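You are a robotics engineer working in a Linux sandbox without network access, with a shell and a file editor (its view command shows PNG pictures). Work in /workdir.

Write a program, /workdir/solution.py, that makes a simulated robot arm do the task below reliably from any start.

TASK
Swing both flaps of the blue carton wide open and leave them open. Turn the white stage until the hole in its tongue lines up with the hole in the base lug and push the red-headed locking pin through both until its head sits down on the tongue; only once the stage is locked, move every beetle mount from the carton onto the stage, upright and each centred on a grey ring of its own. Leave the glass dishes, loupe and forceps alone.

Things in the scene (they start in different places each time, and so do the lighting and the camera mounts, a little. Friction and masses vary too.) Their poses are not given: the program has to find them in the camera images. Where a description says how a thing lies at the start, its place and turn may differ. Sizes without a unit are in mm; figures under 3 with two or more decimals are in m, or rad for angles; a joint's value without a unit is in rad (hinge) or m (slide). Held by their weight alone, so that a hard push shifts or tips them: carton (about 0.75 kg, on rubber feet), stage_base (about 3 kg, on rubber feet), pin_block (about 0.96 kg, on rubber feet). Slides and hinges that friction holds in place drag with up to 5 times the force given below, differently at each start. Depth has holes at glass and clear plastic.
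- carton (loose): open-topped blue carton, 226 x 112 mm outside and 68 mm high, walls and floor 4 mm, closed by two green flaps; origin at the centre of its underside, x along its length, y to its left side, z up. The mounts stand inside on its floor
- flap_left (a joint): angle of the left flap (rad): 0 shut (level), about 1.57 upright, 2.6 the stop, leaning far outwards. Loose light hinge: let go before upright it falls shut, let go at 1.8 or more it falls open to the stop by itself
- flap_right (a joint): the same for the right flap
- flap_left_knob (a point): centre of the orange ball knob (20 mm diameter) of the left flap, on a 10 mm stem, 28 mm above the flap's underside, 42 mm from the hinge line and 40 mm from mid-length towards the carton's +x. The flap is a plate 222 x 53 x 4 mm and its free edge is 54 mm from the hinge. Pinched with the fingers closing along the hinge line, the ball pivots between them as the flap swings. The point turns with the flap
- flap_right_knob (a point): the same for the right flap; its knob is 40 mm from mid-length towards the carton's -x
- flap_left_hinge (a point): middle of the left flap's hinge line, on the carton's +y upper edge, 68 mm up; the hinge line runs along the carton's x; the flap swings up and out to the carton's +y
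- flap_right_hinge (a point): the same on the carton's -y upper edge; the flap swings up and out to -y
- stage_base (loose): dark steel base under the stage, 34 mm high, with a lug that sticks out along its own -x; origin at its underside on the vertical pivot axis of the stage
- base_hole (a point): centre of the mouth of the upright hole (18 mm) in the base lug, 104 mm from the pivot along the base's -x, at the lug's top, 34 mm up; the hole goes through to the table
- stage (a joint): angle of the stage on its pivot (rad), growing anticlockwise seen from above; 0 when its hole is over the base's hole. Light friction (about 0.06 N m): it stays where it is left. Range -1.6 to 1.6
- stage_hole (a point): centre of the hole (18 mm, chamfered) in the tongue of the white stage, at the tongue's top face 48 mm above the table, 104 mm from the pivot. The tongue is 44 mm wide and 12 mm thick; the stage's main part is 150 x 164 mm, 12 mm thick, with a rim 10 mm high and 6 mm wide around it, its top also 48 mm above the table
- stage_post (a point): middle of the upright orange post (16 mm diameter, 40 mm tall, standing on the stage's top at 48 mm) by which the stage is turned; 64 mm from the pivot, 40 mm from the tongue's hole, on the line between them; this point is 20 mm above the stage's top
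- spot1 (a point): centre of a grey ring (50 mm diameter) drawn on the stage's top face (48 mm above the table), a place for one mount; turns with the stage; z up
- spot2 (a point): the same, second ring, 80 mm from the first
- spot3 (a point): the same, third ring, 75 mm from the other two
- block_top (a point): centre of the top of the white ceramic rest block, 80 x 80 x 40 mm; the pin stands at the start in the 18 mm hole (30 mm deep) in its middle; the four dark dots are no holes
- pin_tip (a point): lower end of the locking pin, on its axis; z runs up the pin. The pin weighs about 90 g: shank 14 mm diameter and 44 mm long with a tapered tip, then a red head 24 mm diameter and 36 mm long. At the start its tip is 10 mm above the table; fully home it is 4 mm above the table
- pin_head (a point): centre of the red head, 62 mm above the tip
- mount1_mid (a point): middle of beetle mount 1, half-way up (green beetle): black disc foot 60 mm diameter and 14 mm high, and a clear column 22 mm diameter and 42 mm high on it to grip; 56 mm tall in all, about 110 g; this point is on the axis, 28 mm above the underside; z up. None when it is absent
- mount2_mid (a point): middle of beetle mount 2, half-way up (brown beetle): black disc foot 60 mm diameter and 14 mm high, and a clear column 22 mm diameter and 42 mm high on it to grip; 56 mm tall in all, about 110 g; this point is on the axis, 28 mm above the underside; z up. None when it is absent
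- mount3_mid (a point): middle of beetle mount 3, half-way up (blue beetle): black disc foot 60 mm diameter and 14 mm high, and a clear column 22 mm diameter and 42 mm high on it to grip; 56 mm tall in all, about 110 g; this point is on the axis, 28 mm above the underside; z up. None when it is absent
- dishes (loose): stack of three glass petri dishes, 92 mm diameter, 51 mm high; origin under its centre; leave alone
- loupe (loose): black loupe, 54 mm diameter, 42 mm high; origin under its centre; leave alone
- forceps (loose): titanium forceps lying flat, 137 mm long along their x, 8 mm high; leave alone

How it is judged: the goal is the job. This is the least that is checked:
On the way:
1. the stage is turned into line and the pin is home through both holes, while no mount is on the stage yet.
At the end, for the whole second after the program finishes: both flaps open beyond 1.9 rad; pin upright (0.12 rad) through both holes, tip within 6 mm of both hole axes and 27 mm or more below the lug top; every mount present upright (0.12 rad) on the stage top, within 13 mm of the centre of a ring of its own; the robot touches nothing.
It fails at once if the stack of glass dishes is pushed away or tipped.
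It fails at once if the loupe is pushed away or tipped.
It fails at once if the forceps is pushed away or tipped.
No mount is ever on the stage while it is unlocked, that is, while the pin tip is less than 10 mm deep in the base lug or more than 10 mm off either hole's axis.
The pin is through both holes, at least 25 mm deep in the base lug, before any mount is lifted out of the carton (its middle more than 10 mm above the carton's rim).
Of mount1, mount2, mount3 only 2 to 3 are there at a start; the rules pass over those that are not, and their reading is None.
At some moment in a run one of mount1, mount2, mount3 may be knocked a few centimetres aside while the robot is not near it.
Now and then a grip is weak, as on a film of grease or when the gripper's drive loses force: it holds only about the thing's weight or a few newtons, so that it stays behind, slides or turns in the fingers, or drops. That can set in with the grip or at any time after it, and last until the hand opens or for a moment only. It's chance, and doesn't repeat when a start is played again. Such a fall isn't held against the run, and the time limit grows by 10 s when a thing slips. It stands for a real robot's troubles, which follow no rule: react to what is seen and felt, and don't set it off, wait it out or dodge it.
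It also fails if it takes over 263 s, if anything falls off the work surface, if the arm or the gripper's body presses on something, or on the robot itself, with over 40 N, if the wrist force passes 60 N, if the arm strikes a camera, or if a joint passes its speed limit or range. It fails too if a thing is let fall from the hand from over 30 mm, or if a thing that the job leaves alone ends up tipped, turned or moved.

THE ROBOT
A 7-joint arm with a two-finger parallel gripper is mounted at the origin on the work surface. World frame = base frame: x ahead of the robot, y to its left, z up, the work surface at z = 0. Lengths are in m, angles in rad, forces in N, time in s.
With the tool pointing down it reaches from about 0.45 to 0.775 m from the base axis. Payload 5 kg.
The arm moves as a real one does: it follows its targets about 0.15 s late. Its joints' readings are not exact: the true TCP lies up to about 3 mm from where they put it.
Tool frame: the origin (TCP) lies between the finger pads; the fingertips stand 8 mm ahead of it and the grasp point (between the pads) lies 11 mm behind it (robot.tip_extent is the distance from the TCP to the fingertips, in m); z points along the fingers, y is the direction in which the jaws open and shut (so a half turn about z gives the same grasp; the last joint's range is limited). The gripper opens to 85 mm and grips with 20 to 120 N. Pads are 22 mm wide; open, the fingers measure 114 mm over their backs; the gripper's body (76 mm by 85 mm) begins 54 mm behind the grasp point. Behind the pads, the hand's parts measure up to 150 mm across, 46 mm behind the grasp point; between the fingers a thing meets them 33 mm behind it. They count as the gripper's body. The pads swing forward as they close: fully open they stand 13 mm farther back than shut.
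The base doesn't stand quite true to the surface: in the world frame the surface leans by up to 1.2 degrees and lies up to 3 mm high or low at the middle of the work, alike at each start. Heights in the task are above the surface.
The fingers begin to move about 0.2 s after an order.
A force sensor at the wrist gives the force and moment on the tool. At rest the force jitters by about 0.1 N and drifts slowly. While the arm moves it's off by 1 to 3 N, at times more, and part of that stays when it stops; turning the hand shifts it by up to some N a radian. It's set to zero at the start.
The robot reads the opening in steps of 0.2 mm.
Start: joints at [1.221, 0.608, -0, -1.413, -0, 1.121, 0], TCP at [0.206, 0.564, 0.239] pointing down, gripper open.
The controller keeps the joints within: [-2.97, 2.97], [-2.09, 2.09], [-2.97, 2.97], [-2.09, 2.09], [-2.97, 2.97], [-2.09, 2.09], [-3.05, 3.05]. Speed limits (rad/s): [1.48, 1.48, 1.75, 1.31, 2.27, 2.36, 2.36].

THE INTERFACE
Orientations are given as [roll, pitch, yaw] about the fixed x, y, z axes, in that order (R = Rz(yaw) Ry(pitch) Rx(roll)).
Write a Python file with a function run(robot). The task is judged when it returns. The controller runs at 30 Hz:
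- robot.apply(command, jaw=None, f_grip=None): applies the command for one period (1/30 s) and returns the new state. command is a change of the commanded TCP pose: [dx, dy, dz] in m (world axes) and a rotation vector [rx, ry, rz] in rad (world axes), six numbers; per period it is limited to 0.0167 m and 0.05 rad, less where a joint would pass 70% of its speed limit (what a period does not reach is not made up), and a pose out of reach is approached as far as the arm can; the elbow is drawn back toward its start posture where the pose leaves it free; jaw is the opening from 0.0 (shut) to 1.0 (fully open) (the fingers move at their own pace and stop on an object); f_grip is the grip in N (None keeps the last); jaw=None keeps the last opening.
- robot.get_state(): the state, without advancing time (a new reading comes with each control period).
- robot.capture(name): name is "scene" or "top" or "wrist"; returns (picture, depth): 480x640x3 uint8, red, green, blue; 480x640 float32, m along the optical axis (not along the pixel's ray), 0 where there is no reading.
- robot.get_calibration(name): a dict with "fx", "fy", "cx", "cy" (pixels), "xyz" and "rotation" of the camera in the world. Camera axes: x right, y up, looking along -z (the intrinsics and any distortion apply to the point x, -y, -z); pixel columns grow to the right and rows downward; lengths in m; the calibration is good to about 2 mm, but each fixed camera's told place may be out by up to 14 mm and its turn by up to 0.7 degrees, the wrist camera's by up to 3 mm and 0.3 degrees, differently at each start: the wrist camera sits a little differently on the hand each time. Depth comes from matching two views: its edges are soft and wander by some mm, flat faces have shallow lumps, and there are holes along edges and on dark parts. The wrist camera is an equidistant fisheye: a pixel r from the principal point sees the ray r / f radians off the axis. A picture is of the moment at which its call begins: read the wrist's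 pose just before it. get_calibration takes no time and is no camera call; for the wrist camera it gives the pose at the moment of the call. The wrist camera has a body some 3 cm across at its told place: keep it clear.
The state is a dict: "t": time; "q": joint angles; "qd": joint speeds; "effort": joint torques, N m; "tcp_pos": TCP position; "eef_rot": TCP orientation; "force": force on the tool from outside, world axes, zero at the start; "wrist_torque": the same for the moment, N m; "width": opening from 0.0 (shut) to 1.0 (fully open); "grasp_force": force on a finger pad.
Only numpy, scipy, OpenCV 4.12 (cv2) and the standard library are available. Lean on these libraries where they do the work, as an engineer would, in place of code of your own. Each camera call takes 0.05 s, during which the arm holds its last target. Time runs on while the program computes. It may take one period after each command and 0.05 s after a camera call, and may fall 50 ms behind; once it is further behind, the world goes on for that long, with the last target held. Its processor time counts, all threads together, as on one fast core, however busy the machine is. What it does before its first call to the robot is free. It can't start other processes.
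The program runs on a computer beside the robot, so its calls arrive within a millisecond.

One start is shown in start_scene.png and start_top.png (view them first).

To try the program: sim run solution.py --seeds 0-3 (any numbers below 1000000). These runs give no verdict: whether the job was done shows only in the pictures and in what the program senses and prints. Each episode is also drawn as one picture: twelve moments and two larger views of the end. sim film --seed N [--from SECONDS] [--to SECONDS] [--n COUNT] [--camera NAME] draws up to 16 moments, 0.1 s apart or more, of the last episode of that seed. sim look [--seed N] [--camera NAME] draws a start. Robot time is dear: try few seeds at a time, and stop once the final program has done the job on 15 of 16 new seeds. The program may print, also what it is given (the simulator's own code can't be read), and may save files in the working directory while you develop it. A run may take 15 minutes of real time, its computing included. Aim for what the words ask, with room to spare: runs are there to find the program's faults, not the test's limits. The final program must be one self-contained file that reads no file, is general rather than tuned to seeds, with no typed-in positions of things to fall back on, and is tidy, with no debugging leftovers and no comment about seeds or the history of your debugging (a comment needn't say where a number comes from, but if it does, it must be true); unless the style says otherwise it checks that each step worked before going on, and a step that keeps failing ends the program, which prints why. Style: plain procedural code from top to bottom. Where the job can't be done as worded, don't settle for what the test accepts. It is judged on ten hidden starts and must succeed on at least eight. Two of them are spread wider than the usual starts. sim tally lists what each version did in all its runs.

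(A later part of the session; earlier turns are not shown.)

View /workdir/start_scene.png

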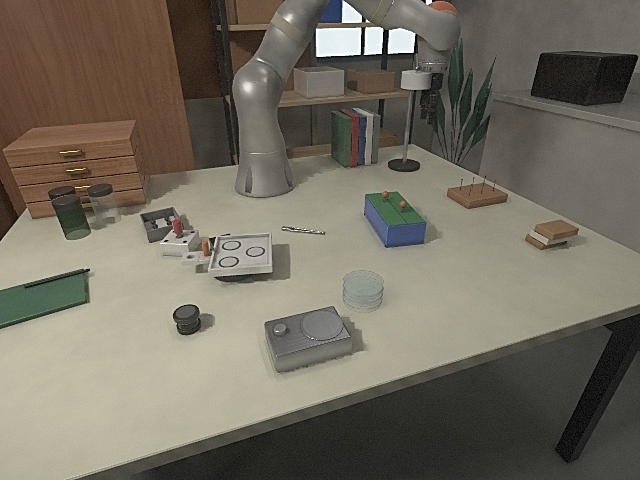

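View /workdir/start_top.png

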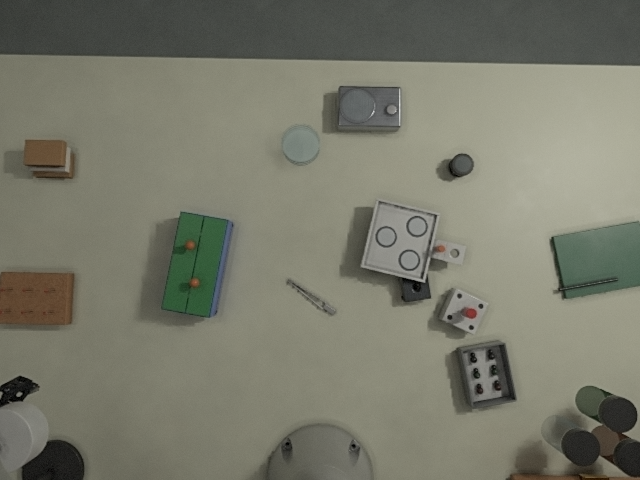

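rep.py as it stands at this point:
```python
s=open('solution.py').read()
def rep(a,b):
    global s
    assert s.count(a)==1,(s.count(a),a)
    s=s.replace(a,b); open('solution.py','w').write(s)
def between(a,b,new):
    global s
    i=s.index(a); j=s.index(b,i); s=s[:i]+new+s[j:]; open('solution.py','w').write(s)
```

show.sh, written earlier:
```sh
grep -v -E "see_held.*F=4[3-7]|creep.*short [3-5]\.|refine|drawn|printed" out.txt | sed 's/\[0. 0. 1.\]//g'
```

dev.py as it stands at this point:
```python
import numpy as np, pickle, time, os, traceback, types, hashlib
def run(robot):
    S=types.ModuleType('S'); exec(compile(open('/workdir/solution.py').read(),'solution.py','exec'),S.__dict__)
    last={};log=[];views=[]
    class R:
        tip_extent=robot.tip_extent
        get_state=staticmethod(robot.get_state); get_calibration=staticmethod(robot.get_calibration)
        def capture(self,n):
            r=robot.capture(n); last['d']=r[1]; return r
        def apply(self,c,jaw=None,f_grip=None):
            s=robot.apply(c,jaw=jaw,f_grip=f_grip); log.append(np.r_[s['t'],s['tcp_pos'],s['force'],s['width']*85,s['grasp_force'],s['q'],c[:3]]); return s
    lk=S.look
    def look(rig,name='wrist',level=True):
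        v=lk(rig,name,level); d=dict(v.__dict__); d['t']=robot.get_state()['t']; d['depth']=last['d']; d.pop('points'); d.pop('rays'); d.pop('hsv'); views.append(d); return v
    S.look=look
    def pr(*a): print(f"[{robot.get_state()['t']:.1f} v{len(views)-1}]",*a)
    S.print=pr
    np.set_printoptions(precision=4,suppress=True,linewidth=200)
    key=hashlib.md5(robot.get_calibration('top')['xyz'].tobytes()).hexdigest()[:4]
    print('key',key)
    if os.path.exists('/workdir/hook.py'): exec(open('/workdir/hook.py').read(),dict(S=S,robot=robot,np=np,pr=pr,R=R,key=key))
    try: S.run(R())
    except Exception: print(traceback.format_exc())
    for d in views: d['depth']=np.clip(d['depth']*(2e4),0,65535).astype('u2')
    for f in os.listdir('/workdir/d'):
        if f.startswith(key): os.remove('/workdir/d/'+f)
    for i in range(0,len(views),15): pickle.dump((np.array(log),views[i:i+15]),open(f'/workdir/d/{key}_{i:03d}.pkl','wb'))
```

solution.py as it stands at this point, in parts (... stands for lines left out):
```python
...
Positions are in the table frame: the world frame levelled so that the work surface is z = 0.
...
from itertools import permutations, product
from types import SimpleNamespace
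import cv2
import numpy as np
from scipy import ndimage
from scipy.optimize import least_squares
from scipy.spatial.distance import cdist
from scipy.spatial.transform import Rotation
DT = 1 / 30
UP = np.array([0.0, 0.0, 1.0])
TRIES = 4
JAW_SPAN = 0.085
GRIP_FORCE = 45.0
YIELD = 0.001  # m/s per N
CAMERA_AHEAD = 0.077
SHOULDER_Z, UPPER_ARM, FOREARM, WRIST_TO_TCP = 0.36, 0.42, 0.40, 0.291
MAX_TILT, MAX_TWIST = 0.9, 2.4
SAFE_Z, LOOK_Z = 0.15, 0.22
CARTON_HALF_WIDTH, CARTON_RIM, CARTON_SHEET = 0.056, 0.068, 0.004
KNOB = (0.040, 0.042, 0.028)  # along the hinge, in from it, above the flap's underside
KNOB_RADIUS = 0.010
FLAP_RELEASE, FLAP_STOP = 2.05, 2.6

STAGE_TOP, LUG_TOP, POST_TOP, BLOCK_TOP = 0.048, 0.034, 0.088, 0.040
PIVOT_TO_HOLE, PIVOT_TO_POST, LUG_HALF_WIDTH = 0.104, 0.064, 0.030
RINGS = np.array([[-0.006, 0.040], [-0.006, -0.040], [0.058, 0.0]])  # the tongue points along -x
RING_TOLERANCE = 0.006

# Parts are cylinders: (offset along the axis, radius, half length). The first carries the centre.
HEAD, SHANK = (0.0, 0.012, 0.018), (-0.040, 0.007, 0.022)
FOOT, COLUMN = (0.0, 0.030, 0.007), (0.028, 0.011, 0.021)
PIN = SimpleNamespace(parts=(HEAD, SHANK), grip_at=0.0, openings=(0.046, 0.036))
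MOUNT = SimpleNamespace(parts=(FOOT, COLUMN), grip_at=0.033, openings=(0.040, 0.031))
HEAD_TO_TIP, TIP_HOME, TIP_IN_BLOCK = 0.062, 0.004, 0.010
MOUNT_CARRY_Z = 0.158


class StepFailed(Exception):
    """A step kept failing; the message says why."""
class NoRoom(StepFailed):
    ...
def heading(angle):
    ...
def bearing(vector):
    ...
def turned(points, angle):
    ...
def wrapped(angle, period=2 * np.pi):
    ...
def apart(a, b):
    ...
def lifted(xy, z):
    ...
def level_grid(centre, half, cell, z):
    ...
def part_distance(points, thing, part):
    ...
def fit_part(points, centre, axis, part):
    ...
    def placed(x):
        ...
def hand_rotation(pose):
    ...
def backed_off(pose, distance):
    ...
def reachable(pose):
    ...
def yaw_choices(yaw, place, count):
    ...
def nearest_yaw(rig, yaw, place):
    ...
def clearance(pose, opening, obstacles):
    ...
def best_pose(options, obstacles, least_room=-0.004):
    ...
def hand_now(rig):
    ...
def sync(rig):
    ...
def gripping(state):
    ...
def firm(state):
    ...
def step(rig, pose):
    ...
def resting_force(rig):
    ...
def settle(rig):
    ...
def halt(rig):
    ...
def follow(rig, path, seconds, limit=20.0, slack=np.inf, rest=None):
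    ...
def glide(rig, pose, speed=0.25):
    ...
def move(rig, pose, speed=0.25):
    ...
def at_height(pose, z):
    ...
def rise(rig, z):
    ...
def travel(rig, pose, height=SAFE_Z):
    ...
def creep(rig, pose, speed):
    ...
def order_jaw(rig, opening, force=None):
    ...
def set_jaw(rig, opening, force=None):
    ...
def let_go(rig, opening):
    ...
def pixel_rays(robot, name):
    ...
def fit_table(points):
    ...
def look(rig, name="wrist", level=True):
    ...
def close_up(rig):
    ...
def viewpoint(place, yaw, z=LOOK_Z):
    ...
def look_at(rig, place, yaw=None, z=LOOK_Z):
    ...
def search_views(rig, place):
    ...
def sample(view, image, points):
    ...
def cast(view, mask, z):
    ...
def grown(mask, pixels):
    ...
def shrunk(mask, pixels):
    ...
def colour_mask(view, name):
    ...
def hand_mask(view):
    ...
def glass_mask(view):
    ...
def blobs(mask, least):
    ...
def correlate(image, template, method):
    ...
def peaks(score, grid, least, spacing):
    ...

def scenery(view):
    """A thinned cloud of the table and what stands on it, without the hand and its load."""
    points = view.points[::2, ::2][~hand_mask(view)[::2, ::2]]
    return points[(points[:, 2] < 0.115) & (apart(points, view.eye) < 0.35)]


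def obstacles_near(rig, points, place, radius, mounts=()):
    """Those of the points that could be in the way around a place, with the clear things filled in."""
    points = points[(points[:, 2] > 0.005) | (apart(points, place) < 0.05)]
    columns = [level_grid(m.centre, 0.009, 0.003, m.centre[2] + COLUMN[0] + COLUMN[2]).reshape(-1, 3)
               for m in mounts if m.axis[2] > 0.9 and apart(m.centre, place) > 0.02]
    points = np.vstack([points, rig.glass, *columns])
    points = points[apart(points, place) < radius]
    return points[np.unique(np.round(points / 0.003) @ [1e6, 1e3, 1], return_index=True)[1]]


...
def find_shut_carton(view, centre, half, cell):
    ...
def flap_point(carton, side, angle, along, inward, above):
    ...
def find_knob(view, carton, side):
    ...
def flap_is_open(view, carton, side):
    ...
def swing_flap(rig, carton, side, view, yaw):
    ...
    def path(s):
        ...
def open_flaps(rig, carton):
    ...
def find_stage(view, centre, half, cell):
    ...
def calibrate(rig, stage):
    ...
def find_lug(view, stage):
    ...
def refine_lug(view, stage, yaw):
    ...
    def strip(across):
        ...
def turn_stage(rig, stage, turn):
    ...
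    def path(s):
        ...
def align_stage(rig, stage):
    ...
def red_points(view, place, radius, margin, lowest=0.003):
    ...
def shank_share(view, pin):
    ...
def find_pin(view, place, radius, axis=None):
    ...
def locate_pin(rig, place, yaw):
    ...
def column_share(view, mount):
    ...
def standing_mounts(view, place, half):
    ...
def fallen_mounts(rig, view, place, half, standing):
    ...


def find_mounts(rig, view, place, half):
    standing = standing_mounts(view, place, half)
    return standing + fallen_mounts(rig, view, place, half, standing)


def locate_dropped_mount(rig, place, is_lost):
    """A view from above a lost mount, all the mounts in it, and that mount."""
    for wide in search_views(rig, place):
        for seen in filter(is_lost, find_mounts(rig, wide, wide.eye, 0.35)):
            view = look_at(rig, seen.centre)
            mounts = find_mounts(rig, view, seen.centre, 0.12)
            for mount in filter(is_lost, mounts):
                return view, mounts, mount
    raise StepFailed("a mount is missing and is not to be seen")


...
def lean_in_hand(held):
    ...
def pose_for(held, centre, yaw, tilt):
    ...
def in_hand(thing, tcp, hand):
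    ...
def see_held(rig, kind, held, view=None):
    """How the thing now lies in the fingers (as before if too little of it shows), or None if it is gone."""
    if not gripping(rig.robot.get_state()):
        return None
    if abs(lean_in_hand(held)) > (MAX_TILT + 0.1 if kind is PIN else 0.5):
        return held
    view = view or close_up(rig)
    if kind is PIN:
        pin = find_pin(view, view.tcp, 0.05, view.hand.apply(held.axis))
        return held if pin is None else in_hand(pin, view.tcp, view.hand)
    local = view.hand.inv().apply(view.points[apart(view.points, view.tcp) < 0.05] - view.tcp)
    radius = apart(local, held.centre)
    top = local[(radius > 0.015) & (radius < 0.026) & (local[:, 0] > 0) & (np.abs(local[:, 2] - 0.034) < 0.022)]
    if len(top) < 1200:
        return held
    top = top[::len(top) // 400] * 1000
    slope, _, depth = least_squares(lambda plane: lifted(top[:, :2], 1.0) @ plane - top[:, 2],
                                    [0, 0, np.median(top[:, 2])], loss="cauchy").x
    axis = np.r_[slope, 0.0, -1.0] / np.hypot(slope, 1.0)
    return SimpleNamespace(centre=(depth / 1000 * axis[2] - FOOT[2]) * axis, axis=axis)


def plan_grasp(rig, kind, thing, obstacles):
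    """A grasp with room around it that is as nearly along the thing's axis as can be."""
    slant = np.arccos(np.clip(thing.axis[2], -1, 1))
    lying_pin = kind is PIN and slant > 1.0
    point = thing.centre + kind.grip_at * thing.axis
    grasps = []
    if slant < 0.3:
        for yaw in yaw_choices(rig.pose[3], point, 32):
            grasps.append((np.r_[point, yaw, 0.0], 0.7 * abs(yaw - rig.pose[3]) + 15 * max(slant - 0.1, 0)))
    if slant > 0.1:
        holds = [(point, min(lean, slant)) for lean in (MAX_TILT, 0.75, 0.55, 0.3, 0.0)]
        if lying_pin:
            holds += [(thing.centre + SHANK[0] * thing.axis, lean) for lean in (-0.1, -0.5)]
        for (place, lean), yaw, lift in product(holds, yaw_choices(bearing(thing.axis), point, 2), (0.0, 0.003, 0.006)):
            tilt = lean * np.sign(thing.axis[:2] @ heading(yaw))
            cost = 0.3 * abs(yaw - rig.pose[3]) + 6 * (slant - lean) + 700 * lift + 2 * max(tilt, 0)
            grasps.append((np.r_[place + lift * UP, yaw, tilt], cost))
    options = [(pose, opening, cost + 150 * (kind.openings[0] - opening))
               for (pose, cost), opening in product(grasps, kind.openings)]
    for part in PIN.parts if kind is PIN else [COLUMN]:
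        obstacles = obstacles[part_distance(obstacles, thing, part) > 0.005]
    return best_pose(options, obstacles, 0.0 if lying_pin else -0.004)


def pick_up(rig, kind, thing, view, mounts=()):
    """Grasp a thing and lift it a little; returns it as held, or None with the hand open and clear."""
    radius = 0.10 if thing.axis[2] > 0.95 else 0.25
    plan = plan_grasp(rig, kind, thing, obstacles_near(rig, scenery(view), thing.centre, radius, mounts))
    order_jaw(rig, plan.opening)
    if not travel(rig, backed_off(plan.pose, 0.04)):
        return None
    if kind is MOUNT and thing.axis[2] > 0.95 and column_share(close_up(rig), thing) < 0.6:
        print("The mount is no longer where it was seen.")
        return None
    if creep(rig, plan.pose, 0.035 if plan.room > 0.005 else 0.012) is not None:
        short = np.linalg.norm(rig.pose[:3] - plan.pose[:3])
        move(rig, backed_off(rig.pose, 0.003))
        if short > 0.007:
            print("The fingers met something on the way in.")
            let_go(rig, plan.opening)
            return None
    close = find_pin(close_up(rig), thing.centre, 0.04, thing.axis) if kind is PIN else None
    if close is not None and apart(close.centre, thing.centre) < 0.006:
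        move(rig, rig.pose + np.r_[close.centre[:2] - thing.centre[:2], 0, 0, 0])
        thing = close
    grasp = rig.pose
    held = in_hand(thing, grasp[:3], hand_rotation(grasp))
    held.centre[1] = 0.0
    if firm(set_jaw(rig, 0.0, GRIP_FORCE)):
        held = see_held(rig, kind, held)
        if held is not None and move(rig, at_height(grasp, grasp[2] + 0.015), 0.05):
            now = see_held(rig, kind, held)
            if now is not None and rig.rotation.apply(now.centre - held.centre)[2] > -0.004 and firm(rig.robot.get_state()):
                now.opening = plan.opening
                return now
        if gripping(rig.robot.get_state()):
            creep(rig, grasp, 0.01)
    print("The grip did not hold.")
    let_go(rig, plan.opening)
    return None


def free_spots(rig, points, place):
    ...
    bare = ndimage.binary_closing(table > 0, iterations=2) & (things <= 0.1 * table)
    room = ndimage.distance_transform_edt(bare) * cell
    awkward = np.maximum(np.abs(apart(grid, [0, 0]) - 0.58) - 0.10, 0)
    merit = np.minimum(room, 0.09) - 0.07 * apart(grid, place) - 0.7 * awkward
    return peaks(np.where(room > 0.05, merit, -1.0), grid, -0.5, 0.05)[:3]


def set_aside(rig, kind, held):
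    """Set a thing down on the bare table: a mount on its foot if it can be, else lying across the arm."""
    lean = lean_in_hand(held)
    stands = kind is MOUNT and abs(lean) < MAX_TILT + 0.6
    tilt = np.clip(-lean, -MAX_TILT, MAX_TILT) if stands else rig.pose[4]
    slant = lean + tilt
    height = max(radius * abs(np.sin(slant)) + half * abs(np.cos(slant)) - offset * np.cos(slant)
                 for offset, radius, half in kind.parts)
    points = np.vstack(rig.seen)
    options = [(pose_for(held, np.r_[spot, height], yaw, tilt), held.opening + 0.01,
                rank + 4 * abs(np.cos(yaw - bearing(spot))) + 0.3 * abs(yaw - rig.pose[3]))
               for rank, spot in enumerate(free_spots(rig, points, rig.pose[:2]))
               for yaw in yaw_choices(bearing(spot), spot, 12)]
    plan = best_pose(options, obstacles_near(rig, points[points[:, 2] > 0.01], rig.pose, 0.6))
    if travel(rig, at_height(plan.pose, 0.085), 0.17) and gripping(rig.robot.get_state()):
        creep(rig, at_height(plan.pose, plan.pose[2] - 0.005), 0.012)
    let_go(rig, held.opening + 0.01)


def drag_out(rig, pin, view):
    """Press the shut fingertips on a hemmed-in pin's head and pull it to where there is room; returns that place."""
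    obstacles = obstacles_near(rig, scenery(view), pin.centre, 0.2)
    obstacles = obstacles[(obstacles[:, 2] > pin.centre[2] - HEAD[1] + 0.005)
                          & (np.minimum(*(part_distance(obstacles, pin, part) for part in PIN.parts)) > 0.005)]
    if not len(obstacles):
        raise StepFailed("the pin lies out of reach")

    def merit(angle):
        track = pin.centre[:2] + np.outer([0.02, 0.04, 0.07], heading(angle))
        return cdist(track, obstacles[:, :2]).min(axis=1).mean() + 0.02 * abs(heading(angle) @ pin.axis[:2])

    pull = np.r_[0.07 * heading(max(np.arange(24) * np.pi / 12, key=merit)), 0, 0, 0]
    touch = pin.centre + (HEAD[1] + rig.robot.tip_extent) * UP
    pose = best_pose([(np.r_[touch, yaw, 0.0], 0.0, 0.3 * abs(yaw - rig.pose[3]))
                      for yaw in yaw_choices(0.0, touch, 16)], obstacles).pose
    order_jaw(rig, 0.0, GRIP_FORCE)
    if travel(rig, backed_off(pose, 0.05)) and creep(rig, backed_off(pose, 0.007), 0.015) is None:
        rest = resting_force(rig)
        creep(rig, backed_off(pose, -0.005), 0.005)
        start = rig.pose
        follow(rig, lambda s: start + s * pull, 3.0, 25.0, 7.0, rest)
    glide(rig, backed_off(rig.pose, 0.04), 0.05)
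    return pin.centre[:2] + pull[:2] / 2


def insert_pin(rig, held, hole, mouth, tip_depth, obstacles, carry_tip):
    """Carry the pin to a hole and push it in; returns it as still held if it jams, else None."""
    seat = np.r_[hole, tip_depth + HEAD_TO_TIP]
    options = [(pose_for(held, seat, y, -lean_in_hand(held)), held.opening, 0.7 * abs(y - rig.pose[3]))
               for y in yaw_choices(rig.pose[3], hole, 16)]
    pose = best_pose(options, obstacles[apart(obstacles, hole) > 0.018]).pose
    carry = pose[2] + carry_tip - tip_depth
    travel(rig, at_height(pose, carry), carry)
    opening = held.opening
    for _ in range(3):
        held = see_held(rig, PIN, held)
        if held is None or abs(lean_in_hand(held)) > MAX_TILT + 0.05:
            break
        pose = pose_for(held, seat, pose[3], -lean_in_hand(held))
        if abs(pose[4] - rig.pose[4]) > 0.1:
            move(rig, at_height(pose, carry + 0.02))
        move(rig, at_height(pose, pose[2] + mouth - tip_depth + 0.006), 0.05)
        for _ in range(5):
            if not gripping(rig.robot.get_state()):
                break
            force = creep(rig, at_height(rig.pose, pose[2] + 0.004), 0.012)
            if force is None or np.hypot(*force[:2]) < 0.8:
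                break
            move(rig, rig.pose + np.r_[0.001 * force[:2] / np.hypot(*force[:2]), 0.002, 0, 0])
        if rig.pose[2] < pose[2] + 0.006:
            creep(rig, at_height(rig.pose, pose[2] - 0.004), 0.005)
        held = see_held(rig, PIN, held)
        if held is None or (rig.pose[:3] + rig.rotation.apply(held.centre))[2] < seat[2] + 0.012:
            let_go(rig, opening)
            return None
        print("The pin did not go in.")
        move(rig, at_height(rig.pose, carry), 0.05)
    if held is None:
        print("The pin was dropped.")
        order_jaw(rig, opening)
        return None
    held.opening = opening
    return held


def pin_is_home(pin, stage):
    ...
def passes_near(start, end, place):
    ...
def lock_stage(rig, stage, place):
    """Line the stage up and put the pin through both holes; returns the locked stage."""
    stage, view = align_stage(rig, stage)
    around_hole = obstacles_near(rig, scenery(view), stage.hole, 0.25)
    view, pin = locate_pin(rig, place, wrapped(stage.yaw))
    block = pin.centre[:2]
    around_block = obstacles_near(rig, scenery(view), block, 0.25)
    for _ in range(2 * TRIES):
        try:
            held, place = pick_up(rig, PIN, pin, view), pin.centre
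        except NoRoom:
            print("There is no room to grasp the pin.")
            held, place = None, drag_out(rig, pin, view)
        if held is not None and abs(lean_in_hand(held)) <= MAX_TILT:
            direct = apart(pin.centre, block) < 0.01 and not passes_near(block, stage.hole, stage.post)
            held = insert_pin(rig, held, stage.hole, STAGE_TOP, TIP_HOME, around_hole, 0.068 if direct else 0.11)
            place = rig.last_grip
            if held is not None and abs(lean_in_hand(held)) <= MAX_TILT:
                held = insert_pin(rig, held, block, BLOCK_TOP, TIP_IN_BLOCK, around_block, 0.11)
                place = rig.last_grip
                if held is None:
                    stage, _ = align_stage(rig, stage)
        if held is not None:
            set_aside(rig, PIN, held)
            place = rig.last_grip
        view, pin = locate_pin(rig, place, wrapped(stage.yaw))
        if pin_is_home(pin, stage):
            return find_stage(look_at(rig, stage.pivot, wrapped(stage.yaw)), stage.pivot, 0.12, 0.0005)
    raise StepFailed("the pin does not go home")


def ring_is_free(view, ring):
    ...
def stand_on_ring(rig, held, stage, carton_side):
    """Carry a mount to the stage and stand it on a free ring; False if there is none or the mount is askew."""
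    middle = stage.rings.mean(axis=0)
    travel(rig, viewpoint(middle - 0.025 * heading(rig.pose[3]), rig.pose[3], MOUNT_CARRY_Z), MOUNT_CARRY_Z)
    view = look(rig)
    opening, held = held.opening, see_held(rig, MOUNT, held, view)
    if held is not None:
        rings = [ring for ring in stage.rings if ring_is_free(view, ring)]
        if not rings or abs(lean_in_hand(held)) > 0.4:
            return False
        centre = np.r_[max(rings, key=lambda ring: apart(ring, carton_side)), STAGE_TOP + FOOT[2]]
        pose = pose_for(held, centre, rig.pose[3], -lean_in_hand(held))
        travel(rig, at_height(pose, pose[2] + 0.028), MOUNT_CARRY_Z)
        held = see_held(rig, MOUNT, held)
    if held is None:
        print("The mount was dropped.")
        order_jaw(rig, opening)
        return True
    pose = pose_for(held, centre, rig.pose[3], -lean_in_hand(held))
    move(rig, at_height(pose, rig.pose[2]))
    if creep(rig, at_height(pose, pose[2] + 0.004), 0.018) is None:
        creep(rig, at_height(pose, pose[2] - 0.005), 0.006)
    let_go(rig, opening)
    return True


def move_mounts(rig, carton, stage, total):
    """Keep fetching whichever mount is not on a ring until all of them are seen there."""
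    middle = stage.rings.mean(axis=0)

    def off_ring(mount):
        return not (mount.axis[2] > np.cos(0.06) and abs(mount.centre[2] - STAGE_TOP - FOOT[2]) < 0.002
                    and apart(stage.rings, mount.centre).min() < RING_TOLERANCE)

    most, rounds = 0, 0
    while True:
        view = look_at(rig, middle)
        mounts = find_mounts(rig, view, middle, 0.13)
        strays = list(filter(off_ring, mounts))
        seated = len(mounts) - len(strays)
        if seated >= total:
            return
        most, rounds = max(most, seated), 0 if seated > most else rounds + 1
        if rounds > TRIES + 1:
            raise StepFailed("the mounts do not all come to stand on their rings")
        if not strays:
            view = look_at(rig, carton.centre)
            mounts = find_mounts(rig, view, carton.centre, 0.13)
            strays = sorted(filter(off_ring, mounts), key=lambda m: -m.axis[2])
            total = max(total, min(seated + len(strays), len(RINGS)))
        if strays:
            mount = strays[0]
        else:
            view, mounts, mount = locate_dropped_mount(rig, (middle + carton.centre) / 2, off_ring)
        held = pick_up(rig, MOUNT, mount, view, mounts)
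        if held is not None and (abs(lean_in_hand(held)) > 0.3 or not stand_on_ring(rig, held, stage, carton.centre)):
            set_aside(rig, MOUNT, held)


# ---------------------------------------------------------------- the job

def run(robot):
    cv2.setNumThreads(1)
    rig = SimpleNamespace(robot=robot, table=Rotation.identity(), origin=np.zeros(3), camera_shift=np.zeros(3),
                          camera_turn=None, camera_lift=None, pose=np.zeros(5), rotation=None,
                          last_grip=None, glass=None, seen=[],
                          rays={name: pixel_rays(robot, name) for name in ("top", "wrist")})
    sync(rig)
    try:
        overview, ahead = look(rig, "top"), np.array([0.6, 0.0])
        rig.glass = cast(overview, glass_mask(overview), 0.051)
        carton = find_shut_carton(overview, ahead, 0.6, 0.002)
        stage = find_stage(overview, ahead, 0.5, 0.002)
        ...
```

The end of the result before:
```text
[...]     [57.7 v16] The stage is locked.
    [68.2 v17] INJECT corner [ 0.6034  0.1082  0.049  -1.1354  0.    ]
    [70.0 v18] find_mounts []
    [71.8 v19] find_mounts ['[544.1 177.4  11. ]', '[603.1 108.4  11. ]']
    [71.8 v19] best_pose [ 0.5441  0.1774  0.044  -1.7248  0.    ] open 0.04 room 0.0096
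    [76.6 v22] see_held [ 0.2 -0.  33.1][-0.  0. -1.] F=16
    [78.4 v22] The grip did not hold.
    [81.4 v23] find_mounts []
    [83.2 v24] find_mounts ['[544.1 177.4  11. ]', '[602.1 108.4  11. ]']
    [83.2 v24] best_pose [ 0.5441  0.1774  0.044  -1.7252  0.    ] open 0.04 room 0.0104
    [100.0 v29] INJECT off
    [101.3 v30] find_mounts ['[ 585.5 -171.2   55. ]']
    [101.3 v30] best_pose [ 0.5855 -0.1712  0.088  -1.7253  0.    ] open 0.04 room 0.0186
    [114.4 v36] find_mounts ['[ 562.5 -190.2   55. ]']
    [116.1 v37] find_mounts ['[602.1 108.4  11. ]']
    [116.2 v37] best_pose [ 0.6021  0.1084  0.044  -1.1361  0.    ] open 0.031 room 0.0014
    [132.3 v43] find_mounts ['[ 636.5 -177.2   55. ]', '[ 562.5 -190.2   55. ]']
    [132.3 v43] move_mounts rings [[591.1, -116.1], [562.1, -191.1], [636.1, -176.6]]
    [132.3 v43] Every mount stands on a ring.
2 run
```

```bash
cd /workdir; sed -i 's/apart(close.centre, thing.centre) < 0.006/apart(close.centre, thing.centre) < 0.008/' solution.py; echo '[["insert_pin",1,[0.01,0.06]],["stand_on_ring",2,[0.15,0.26]]]' > faults.json
sim run dev.py --seeds 14-16 > out.txt; sh show.sh
```

```text
seed 14: stopped at 283.01 s: out of time (283.01 s, 8.75 s of it while the program computed)
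  peaks (forces smoothed over 0.04 s; joint_speed as a share of its limit): {'wrist_N': 26.13, 'joint_speed': 0.7}
    key e2d6
    [25.1 v5] Both flaps are open; the carton holds 3 mounts.
    [37.1 v9] locate_pin [ 473.4 -426.7   71.9][ 0.02 -0.01  1.  ]
    [37.1 v9] best_pose [ 0.4734 -0.4267  0.0719  0.1301  0.    ] open 0.046 room 0.0181
    [42.2 v12] best_pose [ 0.4737 -0.0884  0.0667  0.1301 -0.    ] open 0.046 room 0.0129
    [43.1 v12] INJECT drop [ 0.4692 -0.3894  0.1255]
    [44.4 v12] see_held None F=0
    [44.4 v12] The pin was dropped.
    [46.1 v13] locate_pin [ 475.  -200.5   11.4][-0.03  1.    0.02]
    [46.2 v13] best_pose [ 0.475  -0.2005  0.0144 -1.5394 -0.3   ] open 0.046 room 0.0048
    [55.5 v14] see_held None F=7
    [55.5 v14] The grip did not hold.
    [60.2 v15] locate_pin [ 488.1 -193.9   11.6][-0.05  1.   -0.  ]
    [60.3 v15] best_pose [ 0.4881 -0.1939  0.0116  1.618   0.    ] open 0.046 room 0.0038
    [68.8 v16] best_pose [ 0.5876 -0.2616  0.013   1.1518  0.    ] open 0.056 room 0.0274
    [81.9 v17] locate_pin [ 589.1 -258.6   11.4][0.39 0.92 0.  ]
    [82.1 v17] best_pose [ 0.5891 -0.2586  0.0144 -1.9695 -0.55  ] open 0.046 room 0.0029
    [92.5 v18] best_pose [ 0.3927 -0.2967  0.0162 -2.2179 -0.5515] open 0.056 room 0.0359
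    [110.5 v19] locate_pin [ 390.7 -298.9   11.5][0.62 0.79 0.01]
    [110.6 v19] best_pose [ 0.3907 -0.2989  0.0175 -2.2374 -0.9   ] open 0.046 room 0.0048
    [121.8 v22] best_pose [ 0.4687 -0.094   0.0665 -2.2374  0.659 ] open 0.046 room 0.0099
    [127.4 v22] see_held None F=0
    [127.4 v22] The pin was dropped.
    [132.2 v23] locate_pin [ 394.3 -295.4   11.5][0.61 0.79 0.02]
    [132.3 v23] best_pose [ 0.3943 -0.2954  0.0175 -2.2249 -0.9   ] open 0.046 room 0.0043
    [143.5 v26] best_pose [ 0.4688 -0.0941  0.0662 -2.2249  0.6655] open 0.046 room 0.0098
    [156.1 v27] creep [-1.3 -1.6  5.9] short 2.6
    [162.3 v29] locate_pin [475.5 -85.2  66. ][-0. -0.  1.]
    [163.4 v30] The stage is locked.
    [164.1 v31] find_mounts []
    [166.2 v32] find_mounts ['[448.6 316.5  11. ]', '[381.6 289.5  11. ]', '[485.6 364.5  11. ]']
    [166.2 v32] best_pose [0.4486 0.3165 0.044  0.132  0.    ] open 0.04 room 0.0083
    [180.6 v38] find_mounts ['[ 576.  -114.6   55. ]']
    [182.7 v39] find_mounts ['[382.6 289.5  11. ]', '[485.6 363.5  11. ]']
    [182.8 v39] best_pose [ 0.3826  0.2895  0.044  -0.2607  0.    ] open 0.04 room 0.0050
    [191.1 v42] INJECT drop [0.4477 0.1085 0.1586]
    [192.2 v43] see_held None F=0
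    [192.2 v43] The mount was dropped.
    [193.2 v44] find_mounts ['[ 576.  -113.6   55. ]']
    [195.3 v45] find_mounts ['[484.6 363.5  11. ]']
    [195.3 v45] best_pose [ 0.4846  0.3635  0.044  -0.8501  0.    ] open 0.04 room 0.0083
    [209.8 v51] find_mounts ['[634.  -67.6  55. ]', '[ 576.  -114.6   55. ]']
    [211.9 v52] find_mounts []
    [215.1 v53] find_mounts ['[ 573.2 -110.9   55. ]', '[631.2 -64.9  55. ]']
    [217.3 v54] find_mounts ['[632.9 -63.5  55. ]', '[ 575.9 -109.5   55. ]']
    [219.8 v55] find_mounts ['[630.2 -64.6  55. ]', '[ 572.2 -110.6   55. ]']
    [221.5 v56] find_mounts []
    [224.5 v57] find_mounts ['[ 575.8 -115.8   55. ]', '[633.8 -69.8  55. ]', '[447.6 -31.6  28.9][-0.75 -0.52 -0.4 ]']
    [225.9 v58] find_mounts ['[446.1 -31.1  29.3][-0.75 -0.51 -0.41]']
    [225.9 v58] best_pose [ 0.4213 -0.048   0.0187  0.599  -0.    ] open 0.031 room -0.0026
    [230.9 v58] creep [-0.4 -0.2  5.4] short 13.1
    [231.3 v58] The fingers met something on the way in.
    [233.8 v59] find_mounts ['[634.  -67.6  55. ]', '[ 576.  -114.6   55. ]']
    [235.9 v60] find_mounts []
    [238.1 v61] find_mounts ['[ 573.2 -111.7   55. ]', '[631.2 -64.7  55. ]']
    [240.2 v62] find_mounts ['[632.9 -64.5  55. ]', '[ 575.9 -109.5   55. ]']
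    [243.0 v63] find_mounts ['[630.2 -64.6  55. ]', '[ 572.2 -110.6   55. ]']
    [244.9 v64] find_mounts []
    [247.8 v65] find_mounts ['[ 575.8 -115.8   55. ]', '[633.8 -68.8  55. ]', '[447.6 -31.4  29. ][-0.75 -0.53 -0.4 ]']
    [249.1 v66] find_mounts ['[ 567.6 -114.4   55. ]', '[446.5 -31.3  29.4][-0.75 -0.51 -0.41]']
    [249.1 v66] best_pose [ 0.5676 -0.1144  0.088  -0.3319  0.    ] open 0.04 room 0.0183
    [262.3 v72] find_mounts ['[634.  -67.6  55. ]', '[ 584.  -116.6   55. ]']
    [262.3 v72] best_pose [ 0.584  -0.1166  0.088  -0.3318  0.    ] open 0.04 room 0.0188
    [275.3 v78] find_mounts ['[634.  -67.6  55. ]', '[ 577.  -114.6   55. ]']
    [277.4 v79] find_mounts []
    [279.6 v80] find_mounts ['[631.1 -64.6  55. ]', '[ 574.1 -111.6   55. ]']
    [281.6 v81] find_mounts ['[632.9 -63.5  55. ]', '[ 576.9 -109.5   55. ]']
seed 15: ran (150.95 s, 1.87 s of it while the program computed)
  peaks (forces smoothed over 0.04 s; joint_speed as a share of its limit): {'wrist_N': 10.17, 'joint_speed': 0.69}
    key 25d7
    [25.4 v5] Both flaps are open; the carton holds 2 mounts.
    [37.0 v9] locate_pin [ 623.4 -300.2   72.1][-0.03  0.04  1.  ]
    [37.0 v9] best_pose [ 0.6234 -0.3002  0.0721 -0.127   0.    ] open 0.046 room 0.0198
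    [42.0 v12] best_pose [ 0.5525  0.0183  0.066  -0.127  -0.    ] open 0.046 room 0.0116
    [42.8 v12] INJECT drop [ 0.6157 -0.2722  0.1278]
    [44.2 v12] see_held None F=0
    [44.2 v12] The pin was dropped.
    [45.7 v13] locate_pin [580.3 -98.9  11.7][-0.19  0.98  0.  ]
    [45.8 v13] best_pose [ 0.5878 -0.1382  0.0117  1.7604 -0.1   ] open 0.046 room 0.0051
    [52.5 v14] see_held None F=0
    [52.5 v14] The grip did not hold.
    [56.8 v15] locate_pin [580.5 -99.5  11.6][-0.2   0.98  0.02]
    [57.0 v15] best_pose [ 0.5886 -0.1387  0.0108  1.7729 -0.1   ] open 0.046 room 0.0040
    [66.2 v16] best_pose [ 0.481  -0.2055  0.0112  1.2437 -0.1001] open 0.056 room 0.0521
    [79.5 v17] locate_pin [ 494.8 -164.1   11.6][ 0.34  0.94 -0.01]
    [79.6 v17] best_pose [ 0.4948 -0.1641  0.0176 -1.9135 -0.75  ] open 0.046 room 0.0050
    [89.9 v20] best_pose [ 0.55    0.0116  0.0667 -1.9136  0.8182] open 0.046 room 0.0033
    [107.5 v23] locate_pin [554.6  20.   66.2][0.03 0.03 1.  ]
    [108.6 v24] The stage is locked.
    [109.3 v25] find_mounts []
    [110.8 v26] find_mounts ['[553.  251.1  11. ]', '[680.  231.1  11. ]']
    [110.8 v26] best_pose [ 0.553   0.2511  0.044  -0.1254  0.    ] open 0.04 room 0.0088
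    [124.3 v32] find_mounts ['[643.7 -32.9  55. ]']
    [125.8 v33] find_mounts ['[679.  231.1  11. ]']
    [125.9 v33] best_pose [ 0.679   0.2311  0.044  -1.3034  0.    ] open 0.04 room 0.0093
    [133.9 v37] INJECT drop [0.6986 0.0132 0.1606]
    [135.1 v37] see_held None F=0
    [135.1 v37] The mount was dropped.
    [136.6 v38] find_mounts ['[708.7  -6.9  55. ]', '[643.7 -32.9  55. ]']
    [136.6 v38] best_pose [ 0.7087 -0.0069  0.088  -1.3041  0.    ] open 0.04 room 0.0183
    [149.5 v44] find_mounts ['[643.7 -32.9  55. ]', '[712.7  -1.9  55. ]']
    [149.5 v44] move_mounts rings [[654.5, 45.6], [644.5, -33.9], [713.0, -2.4]]
    [149.5 v44] Every mount stands on a ring.
seed 16: ran (198.68 s, 2.6 s of it while the program computed)
  peaks (forces smoothed over 0.04 s; joint_speed as a share of its limit): {'wrist_N': 28.61, 'joint_speed': 0.7}
    key 7cea
    [28.0 v5] Both flaps are open; the carton holds 3 mounts.
    [38.5 v9] locate_pin [ 523.3 -269.9   72.2][0.01 0.04 1.  ]
    [38.5 v9] best_pose [ 0.5233 -0.2699  0.0722  0.2273  0.    ] open 0.046 room 0.0215
    [43.7 v12] best_pose [ 0.4832 -0.0789  0.0661  0.2273 -0.    ] open 0.046 room 0.0111
    [44.4 v12] INJECT drop [ 0.5137 -0.2455  0.1265]
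    [45.3 v12] see_held None F=0
    [45.3 v12] The pin was dropped.
    [46.8 v13] locate_pin [ 507.  -137.1    7.3][ 0.64 -0.66  0.39]
    [46.9 v13] There is no room to grasp the pin.
    [46.9 v13] best_pose [ 0.507  -0.1371  0.0273 -1.1781  0.    ] open 0.0 room 0.0089
    [54.2 v13] creep [-0.3  0.7  4.4] short 7.6
    [60.7 v14] locate_pin [ 539.4 -187.5   11.4][0.09 1.   0.02]
    [60.8 v14] best_pose [ 0.5394 -0.1875  0.0114  1.4786  0.    ] open 0.046 room 0.0036
    [69.2 v15] best_pose [ 0.5141 -0.4405  0.0117  0.8625 -0.    ] open 0.056 room 0.0543
    [81.8 v16] locate_pin [ 512.2 -442.6   11.5][0.64 0.77 0.  ]
    [81.9 v16] best_pose [ 0.5122 -0.4426  0.0175 -2.2669 -0.9   ] open 0.046 room 0.0037
    [93.7 v18] see_held None F=14
    [93.7 v18] The grip did not hold.
    [100.8 v19] locate_pin [ 501.7 -429.7   11.6][0.7  0.71 0.01]
    [100.9 v19] best_pose [ 0.5017 -0.4297  0.0176 -2.3492 -0.75  ] open 0.046 room 0.0052
    [109.8 v22] best_pose [ 0.4805 -0.0852  0.0662 -1.9566  0.8086] open 0.046 room 0.0060
    [128.0 v25] locate_pin [480.9 -76.8  66.3][ 0.02 -0.    1.  ]
    [129.2 v26] The stage is locked.
    [129.9 v27] find_mounts []
    [131.8 v28] find_mounts ['[496.6 288.9  11. ]', '[564.6 271.9  11. ]', '[428.6 306.9  11. ]']
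    [131.8 v28] best_pose [0.4966 0.2889 0.044  0.2294 0.    ] open 0.04 room 0.0094
    [136.5 v31] see_held [ 0.  -0.  47.5][-0.  0. -1.] F=5
    [138.2 v31] The grip did not hold.
    [141.6 v32] find_mounts []
    [143.5 v33] find_mounts ['[496.6 288.9  11. ]', '[564.6 271.9  11. ]', '[428.6 306.9  11. ]']
    [143.5 v33] best_pose [0.4966 0.2889 0.044  0.2294 0.    ] open 0.04 room 0.0088
    [157.6 v39] find_mounts ['[586.6 -94.9  55. ]']
    [159.4 v40] find_mounts ['[564.6 271.9  11. ]', '[427.6 306.9  11. ]']
    [159.5 v40] best_pose [0.5646 0.2719 0.044  0.4257 0.    ] open 0.04 room 0.0060
    [165.9 v43] INJECT drop [0.5416 0.092  0.1591]
    [166.9 v44] see_held None F=0
    [166.9 v44] The mount was dropped.
    [168.1 v45] find_mounts ['[587.6 -95.9  55. ]', '[528.1 -21.2  64.2][-0.    0.01  1.  ]']
    [168.1 v45] best_pose [ 0.528  -0.0209  0.0972  0.4259  0.    ] open 0.04 room 0.0105
    [181.2 v51] find_mounts ['[640.6 -42.9  55. ]', '[586.6 -94.9  55. ]']
    [183.1 v52] find_mounts ['[427.6 306.9  11. ]']
    [183.1 v52] best_pose [0.4276 0.3069 0.044  0.2295 0.    ] open 0.04 room 0.0072
    [197.3 v58] find_mounts ['[640.6 -42.9  55. ]', '[569.6 -17.9  55. ]', '[586.6 -95.9  55. ]']
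    [197.3 v58] move_mounts rings [[569.6, -17.4], [587.6, -95.9], [641.6, -42.4]]
    [197.3 v58] Every mount stands on a ring.
3 run
```

```bash
cd /workdir; python3 - <<'E'
from rep import *
rep('''        if lying_pin:
            holds += [(thing.centre + SHANK[0] * thing.axis, lean) for lean in (-0.1, -0.5)]
''','''        if lying_pin:
            holds += [(thing.centre + SHANK[0] * thing.axis, lean) for lean in (-0.1, -0.5)]
        elif slant > 1.0:
            holds += [(point + 0.009 * thing.axis, lean) for lean in (0.55, 0.3, 0.0)]
''')
rep('''            cost = 0.3 * abs(yaw - rig.pose[3]) + 6 * (slant - lean) + 700 * lift + 2 * max(tilt, 0)
''','''            cost = (0.3 * abs(yaw - rig.pose[3]) + 2 * max(tilt, 0) + 700 * lift
                    + 4 * (slant - lean) + 4 * (slant - lean > kind.most_lean))
''')
rep("grip_at=0.0, openings=(0.046, 0.036))","grip_at=0.0, openings=(0.046, 0.036), most_lean=MAX_TILT)")
rep("openings=(0.040, 0.031))","openings=(0.040, 0.031), most_lean=MAX_TILT + 0.6)")
rep("# Parts are cylinders: (offset along the axis, radius, half length). The first carries the centre.\n",
    "# Parts are cylinders: (offset along the axis, radius, half length). The first carries the centre.\n# A thing that leans in the hand by no more than most_lean can be stood up without a new grasp.\n")
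between("def set_aside","def drag_out",'''def can_be_righted(spot, direction, obstacles):
    """Whether a thing lying at a spot, its top pointing in a direction, can be grasped from that end."""
    for yaw in yaw_choices(direction, spot, 2):
        pose = np.r_[spot, 0.018, yaw, 0.8 * np.cos(yaw - direction)]
        if reachable(backed_off(pose, 0.04)) and reachable(pose) and clearance(pose, 0.046, obstacles) > 0.01:
            return True
    return False


def set_aside(rig, kind, held):
    """Set a thing down on the bare table: a mount on its foot if it can be, else lying ready to be righted."""
    lean = lean_in_hand(held)
    stands = kind is MOUNT and abs(lean) <= kind.most_lean
    tilt = np.clip(-lean, -MAX_TILT, MAX_TILT) if stands else rig.pose[4]
    slant = lean + tilt
    height = max(radius * abs(np.sin(slant)) + half * abs(np.cos(slant)) - offset * np.cos(slant)
                 for offset, radius, half in kind.parts)
    points = np.vstack(rig.seen)
    obstacles = obstacles_near(rig, points[points[:, 2] > 0.01], rig.pose, 0.6, cell=0.006)
    options = []
    for rank, spot in enumerate(free_spots(rig, points, rig.pose[:2])):
        for yaw in yaw_choices(bearing(spot), spot, 12):
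            cost = rank + 2 * abs(np.cos(yaw - bearing(spot))) + 0.3 * abs(yaw - rig.pose[3])
            if not stands and not can_be_righted(spot, yaw + np.pi * (slant < 0), obstacles):
                cost += 8
            options.append((pose_for(held, np.r_[spot, height], yaw, tilt), held.opening + 0.01, cost))
    pose = best_pose(options, obstacles).pose
    if travel(rig, at_height(pose, 0.075), 0.17) and gripping(rig.robot.get_state()):
        creep(rig, at_height(pose, pose[2] - 0.005), 0.012)
    let_go(rig, held.opening + 0.01)


''')
rep("def obstacles_near(rig, points, place, radius, mounts=()):","def obstacles_near(rig, points, place, radius, mounts=(), cell=0.003):")
rep("np.round(points / 0.003)","np.round(points / cell)")
rep('''stand it on a free ring; False if there is none or the mount is askew."""''','''stand it on a free ring; False if that did not come about."""''')
rep('''        order_jaw(rig, opening)
        return True
''','''        order_jaw(rig, opening)
        return False
''')
between("def move_mounts","# -------",'''def move_mounts(rig, carton, stage, total):
    """Keep fetching whichever mount is not on a ring until all of them are seen there."""
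    middle = stage.rings.mean(axis=0)

    def stands_on_stage(mount):
        return mount.axis[2] > np.cos(0.06) and abs(mount.centre[2] - STAGE_TOP - FOOT[2]) < 0.002

    def is_seated(mount):
        return stands_on_stage(mount) and apart(stage.rings, mount.centre).min() < RING_TOLERANCE

    def is_lost(mount):
        return not stands_on_stage(mount)

    left_at, most, rounds = (middle + carton.centre) / 2, 0, 0
    while True:
        view = look_at(rig, middle)
        mounts = find_mounts(rig, view, middle, 0.13)
        strays = [mount for mount in mounts if not is_seated(mount)]
        seated = len(mounts) - len(strays)
        if seated >= total:
            return
        most, rounds = max(most, seated), 0 if seated > most else rounds + 1
        if rounds > TRIES + 1:
            raise StepFailed("the mounts do not all come to stand on their rings")

        if not strays:
            view = look_at(rig, carton.centre)
            mounts = find_mounts(rig, view, carton.centre, 0.13)
            strays = sorted(filter(is_lost, mounts), key=lambda mount: -mount.axis[2])
            total = max(total, min(seated + len(strays), len(RINGS)))
        if not strays:
            view, mounts, strays = locate_lost_mounts(rig, left_at, is_lost)
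            left_at = strays[0].centre

        held = pick_up(rig, MOUNT, strays[0], view, mounts)
        if held is not None and (abs(lean_in_hand(held)) > 0.3 or not stand_on_ring(rig, held, stage, carton.centre)):
            if gripping(rig.robot.get_state()):
                set_aside(rig, MOUNT, held)
            left_at = rig.last_grip


''')
between("def locate_dropped_mount","# -------",'''def locate_lost_mounts(rig, place, is_lost):
    """Search from a place outwards; returns a view from above a lost mount, the mounts in it, and the lost ones."""
    for wide in search_views(rig, place):
        for seen in filter(is_lost, find_mounts(rig, wide, wide.eye, 0.3)):
            view = look_at(rig, seen.centre)
            mounts = find_mounts(rig, view, seen.centre, 0.12)
            lost = sorted(filter(is_lost, mounts), key=lambda mount: apart(mount.centre, seen.centre))
            if lost:
                return view, mounts, lost
    raise StepFailed("a mount is missing and is not to be seen")


''')
rep('''    if held is None:
        print("The mount was dropped.")
        order_jaw(rig, opening)
        return False
''','''    if held is None:
        print("The mount was dropped.")
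        set_jaw(rig, opening)
        return False
''')
rep("if abs(lean_in_hand(held)) > (MAX_TILT + 0.1 if kind is PIN else 0.5):","if abs(lean_in_hand(held)) > (PIN.most_lean + 0.1 if kind is PIN else 0.5):")
s=open('dev.py').read()
s=s.replace("            s=robot.apply(","            assert robot.get_state()['t']<260,'late'\n            s=robot.apply(")
open('dev.py','w').write(s)
E
echo '[["stand_on_ring",1,[0.10,0.19]],["stand_on_ring",3,[0.12,0.2]]]' > faults.json
sim run dev.py --seeds 14 > out.txt;  echo '[["tip",2,"stage"]]' > faults.json; sim run dev.py --seeds 17 >> out.txt; sh show.sh
```

```text
seed 14: ran (200.35 s, 1.1 s of it while the program computed)
  peaks (forces smoothed over 0.04 s; joint_speed as a share of its limit): {'wrist_N': 21.67, 'joint_speed': 0.68}
    key e2d6
    [24.7 v5] Both flaps are open; the carton holds 3 mounts.
    [36.7 v9] locate_pin [ 473.5 -428.6   72. ][-0.01  0.01  1.  ]
    [36.7 v9] best_pose [ 0.4735 -0.4286  0.072   0.1292  0.    ] open 0.046 room 0.0213
    [41.7 v12] see_held [-0.1 -0.2 15.4][-0.01 -0.01 -1.  ] F=2
    [43.5 v12] The grip did not hold.
    [45.8 v13] locate_pin [ 468.9 -424.4   71.9][-0.   -0.01  1.  ]
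    [45.8 v13] best_pose [ 0.4689 -0.4244  0.0719  0.1292  0.    ] open 0.046 room 0.0179
    [50.8 v16] best_pose [ 0.4739 -0.0881  0.0667  0.1292 -0.    ] open 0.046 room 0.0128
    [59.2 v17] creep [-1.1 -0.   7.5] short 2.5
    [61.6 v19] locate_pin [473.7 -85.1  65.9][0.01 0.01 1.  ]
    [62.7 v20] The stage is locked.
    [63.4 v21] find_mounts []
    [65.5 v22] find_mounts ['[448.5 316.5  11. ]', '[382.5 289.5  11. ]', '[485.5 363.5  11. ]']
    [65.5 v22] best_pose [0.4485 0.3165 0.044  0.1293 0.    ] open 0.04 room 0.0082
    [71.8 v25] INJECT drop [0.4711 0.1483 0.1594]
    [73.0 v26] see_held None F=0
    [73.0 v26] The mount was dropped.
    [74.6 v27] find_mounts ['[493.   35.5   7. ]']
    [74.6 v27] best_pose [0.493  0.0355 0.04   0.1293 0.    ] open 0.04 room 0.0101
    [88.1 v33] find_mounts ['[ 573.  -114.5   55. ]']
    [90.2 v34] find_mounts ['[382.5 290.5  11. ]', '[485.5 363.5  11. ]']
    [90.3 v34] best_pose [ 0.3825  0.2905  0.044  -0.2635  0.    ] open 0.04 room 0.0049
    [98.6 v37] INJECT drop [0.4433 0.121  0.1587]
    [99.7 v38] see_held None F=0
    [99.7 v38] The mount was dropped.
    [101.2 v39] find_mounts ['[ 573.  -114.5   55. ]', '[504.   -2.5   7. ]']
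    [101.2 v39] best_pose [ 0.504  -0.0025  0.04   -0.2639  0.    ] open 0.04 room 0.0078
    [107.6 v43] see_held [ 0.  -0.  33.9][-0.  0. -1.] F=48
    [110.0 v44] see_held [-0.2 -0.  33.8][ 0.01  0.   -1.  ] F=48
    [115.2 v45] find_mounts ['[632.  -66.5  55. ]', '[ 577.  -108.5   55. ]']
    [115.2 v45] best_pose [ 0.577  -0.1085  0.088  -0.2638  0.    ] open 0.04 room 0.0186
    [128.2 v51] find_mounts ['[632.  -66.5  55. ]', '[ 577.  -114.5   55. ]']
    [130.3 v52] find_mounts ['[484.5 363.5  11. ]']
    [130.3 v52] best_pose [ 0.4845  0.3635  0.044  -0.8528  0.    ] open 0.04 room 0.0085
    [143.2 v58] find_mounts ['[632.  -66.5  55. ]', '[ 576.  -114.5   55. ]', '[571.  -42.5  55. ]']
    [143.2 v58] best_pose [ 0.571  -0.0425  0.088  -0.8532  0.    ] open 0.04 room 0.0190
    [154.4 v64] find_mounts ['[632.  -66.5  55. ]', '[ 576.  -114.5   55. ]', '[571.  -42.5  55. ]']
    [154.4 v64] best_pose [ 0.571  -0.0425  0.088  -0.8532  0.    ] open 0.04 room 0.0191
    [165.6 v70] find_mounts ['[632.  -66.5  55. ]', '[ 576.  -114.5   55. ]', '[571.  -43.5  55. ]']
    [165.6 v70] best_pose [ 0.571  -0.0435  0.088  -0.8531  0.    ] open 0.04 room 0.0187
    [176.7 v76] find_mounts ['[632.  -66.5  55. ]', '[ 576.  -114.5   55. ]', '[572.  -43.5  55. ]']
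    [176.8 v76] best_pose [ 0.572  -0.0435  0.088  -0.853   0.    ] open 0.04 room 0.0188
    [188.0 v82] find_mounts ['[632.  -66.5  55. ]', '[ 576.  -114.5   55. ]', '[572.  -42.5  55. ]']
    [188.0 v82] best_pose [ 0.572  -0.0425  0.088  -0.853   0.    ] open 0.04 room 0.0189
    [198.9 v88] find_mounts ['[632.  -66.5  55. ]', '[ 576.  -114.5   55. ]', '[571.  -42.5  55. ]']
    [198.9 v88] Stopped: the mounts do not all come to stand on their rings.
1 run
seed 17: ran (188.71 s, 3.51 s of it while the program computed)
  peaks (forces smoothed over 0.04 s; joint_speed as a share of its limit): {'wrist_N': 13.56, 'joint_speed': 0.7}
    key d594
    [27.1 v5] Both flaps are open; the carton holds 2 mounts.
    [39.0 v9] locate_pin [ 421.1 -249.5   72.2][ 0.02 -0.01  1.  ]
    [39.0 v9] best_pose [ 0.4211 -0.2495  0.0722  0.0588  0.    ] open 0.046 room 0.0216
    [44.0 v12] best_pose [ 0.4869 -0.026   0.0667  0.0588 -0.    ] open 0.046 room 0.0117
    [54.4 v15] locate_pin [486.7 -23.5  66.2][-0.02  0.01  1.  ]
    [55.5 v16] The stage is locked.
    [56.2 v17] find_mounts []
    [57.7 v18] find_mounts ['[547.  237.4  11. ]', '[486.  253.4  11. ]']
    [57.7 v18] best_pose [0.547  0.2374 0.044  0.2552 0.    ] open 0.04 room 0.0086
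    [71.4 v24] find_mounts ['[587.  -58.8  55. ]']
    [72.9 v25] find_mounts ['[486.  253.4  11. ]']
    [73.0 v25] best_pose [0.486  0.2534 0.044  0.2554 0.    ] open 0.031 room 0.0040
    [86.3 v28] creep [-0.   1.9  8.5] short 19.6
    [98.8 v28] INJECT tip [ 0.606  -0.0188]
    [101.5 v29] find_mounts ['[579.  -65.8  55. ]', '[657.5  28.4  77.8][-0.91  0.04 -0.41]']
    [101.5 v29] best_pose [ 0.579  -0.0658  0.088  -1.8325  0.    ] open 0.04 room 0.0186
    [115.0 v35] find_mounts ['[586.  -59.8  55. ]', '[657.5  28.   77.8][-0.91  0.03 -0.4 ]']
    [115.0 v35] best_pose [ 0.6273  0.0288  0.0674 -0.0284 -0.3   ] open 0.04 room 0.0027
    [124.2 v35] best_pose [ 0.6178 -0.2348  0.0199  1.2532 -0.3022] open 0.05 room 0.0281
    [138.0 v36] find_mounts ['[587.  -59.8  55. ]']
    [139.6 v37] find_mounts []
    [142.3 v38] find_mounts ['[590.2 -62.7  55. ]', '[ 628.2 -206.1   29.4][-0.3  -0.87 -0.4 ]']
    [143.4 v39] find_mounts ['[ 627.2 -205.9   29.5][-0.29 -0.86 -0.41]']
    [143.4 v39] best_pose [ 0.6177 -0.2344  0.016   1.2468 -0.9   ] open 0.04 room 0.0033
    [153.5 v39] best_pose [ 0.5798 -0.31    0.045   1.0893  0.9   ] open 0.05 room 0.0138
    [162.9 v39] creep [0.2 1.6 6. ] short 1.3
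    [167.6 v40] find_mounts ['[587.  -59.8  55. ]']
    [169.1 v41] find_mounts []
    [171.6 v42] find_mounts ['[590.5 -64.9  55. ]', '[ 583.5 -304.9    7. ]']
    [172.6 v43] find_mounts ['[ 582.5 -304.9    7. ]']
    [172.6 v43] best_pose [ 0.5825 -0.3049  0.04   -0.4911  0.    ] open 0.04 room 0.0190
    [187.3 v49] find_mounts ['[650.  -17.8  55. ]', '[587.  -59.8  55. ]']
    [187.3 v49] move_mounts rings [[582.2, 20.0], [587.2, -60.0], [648.7, -16.5]]
    [187.3 v49] Every mount stands on a ring.
1 run
```

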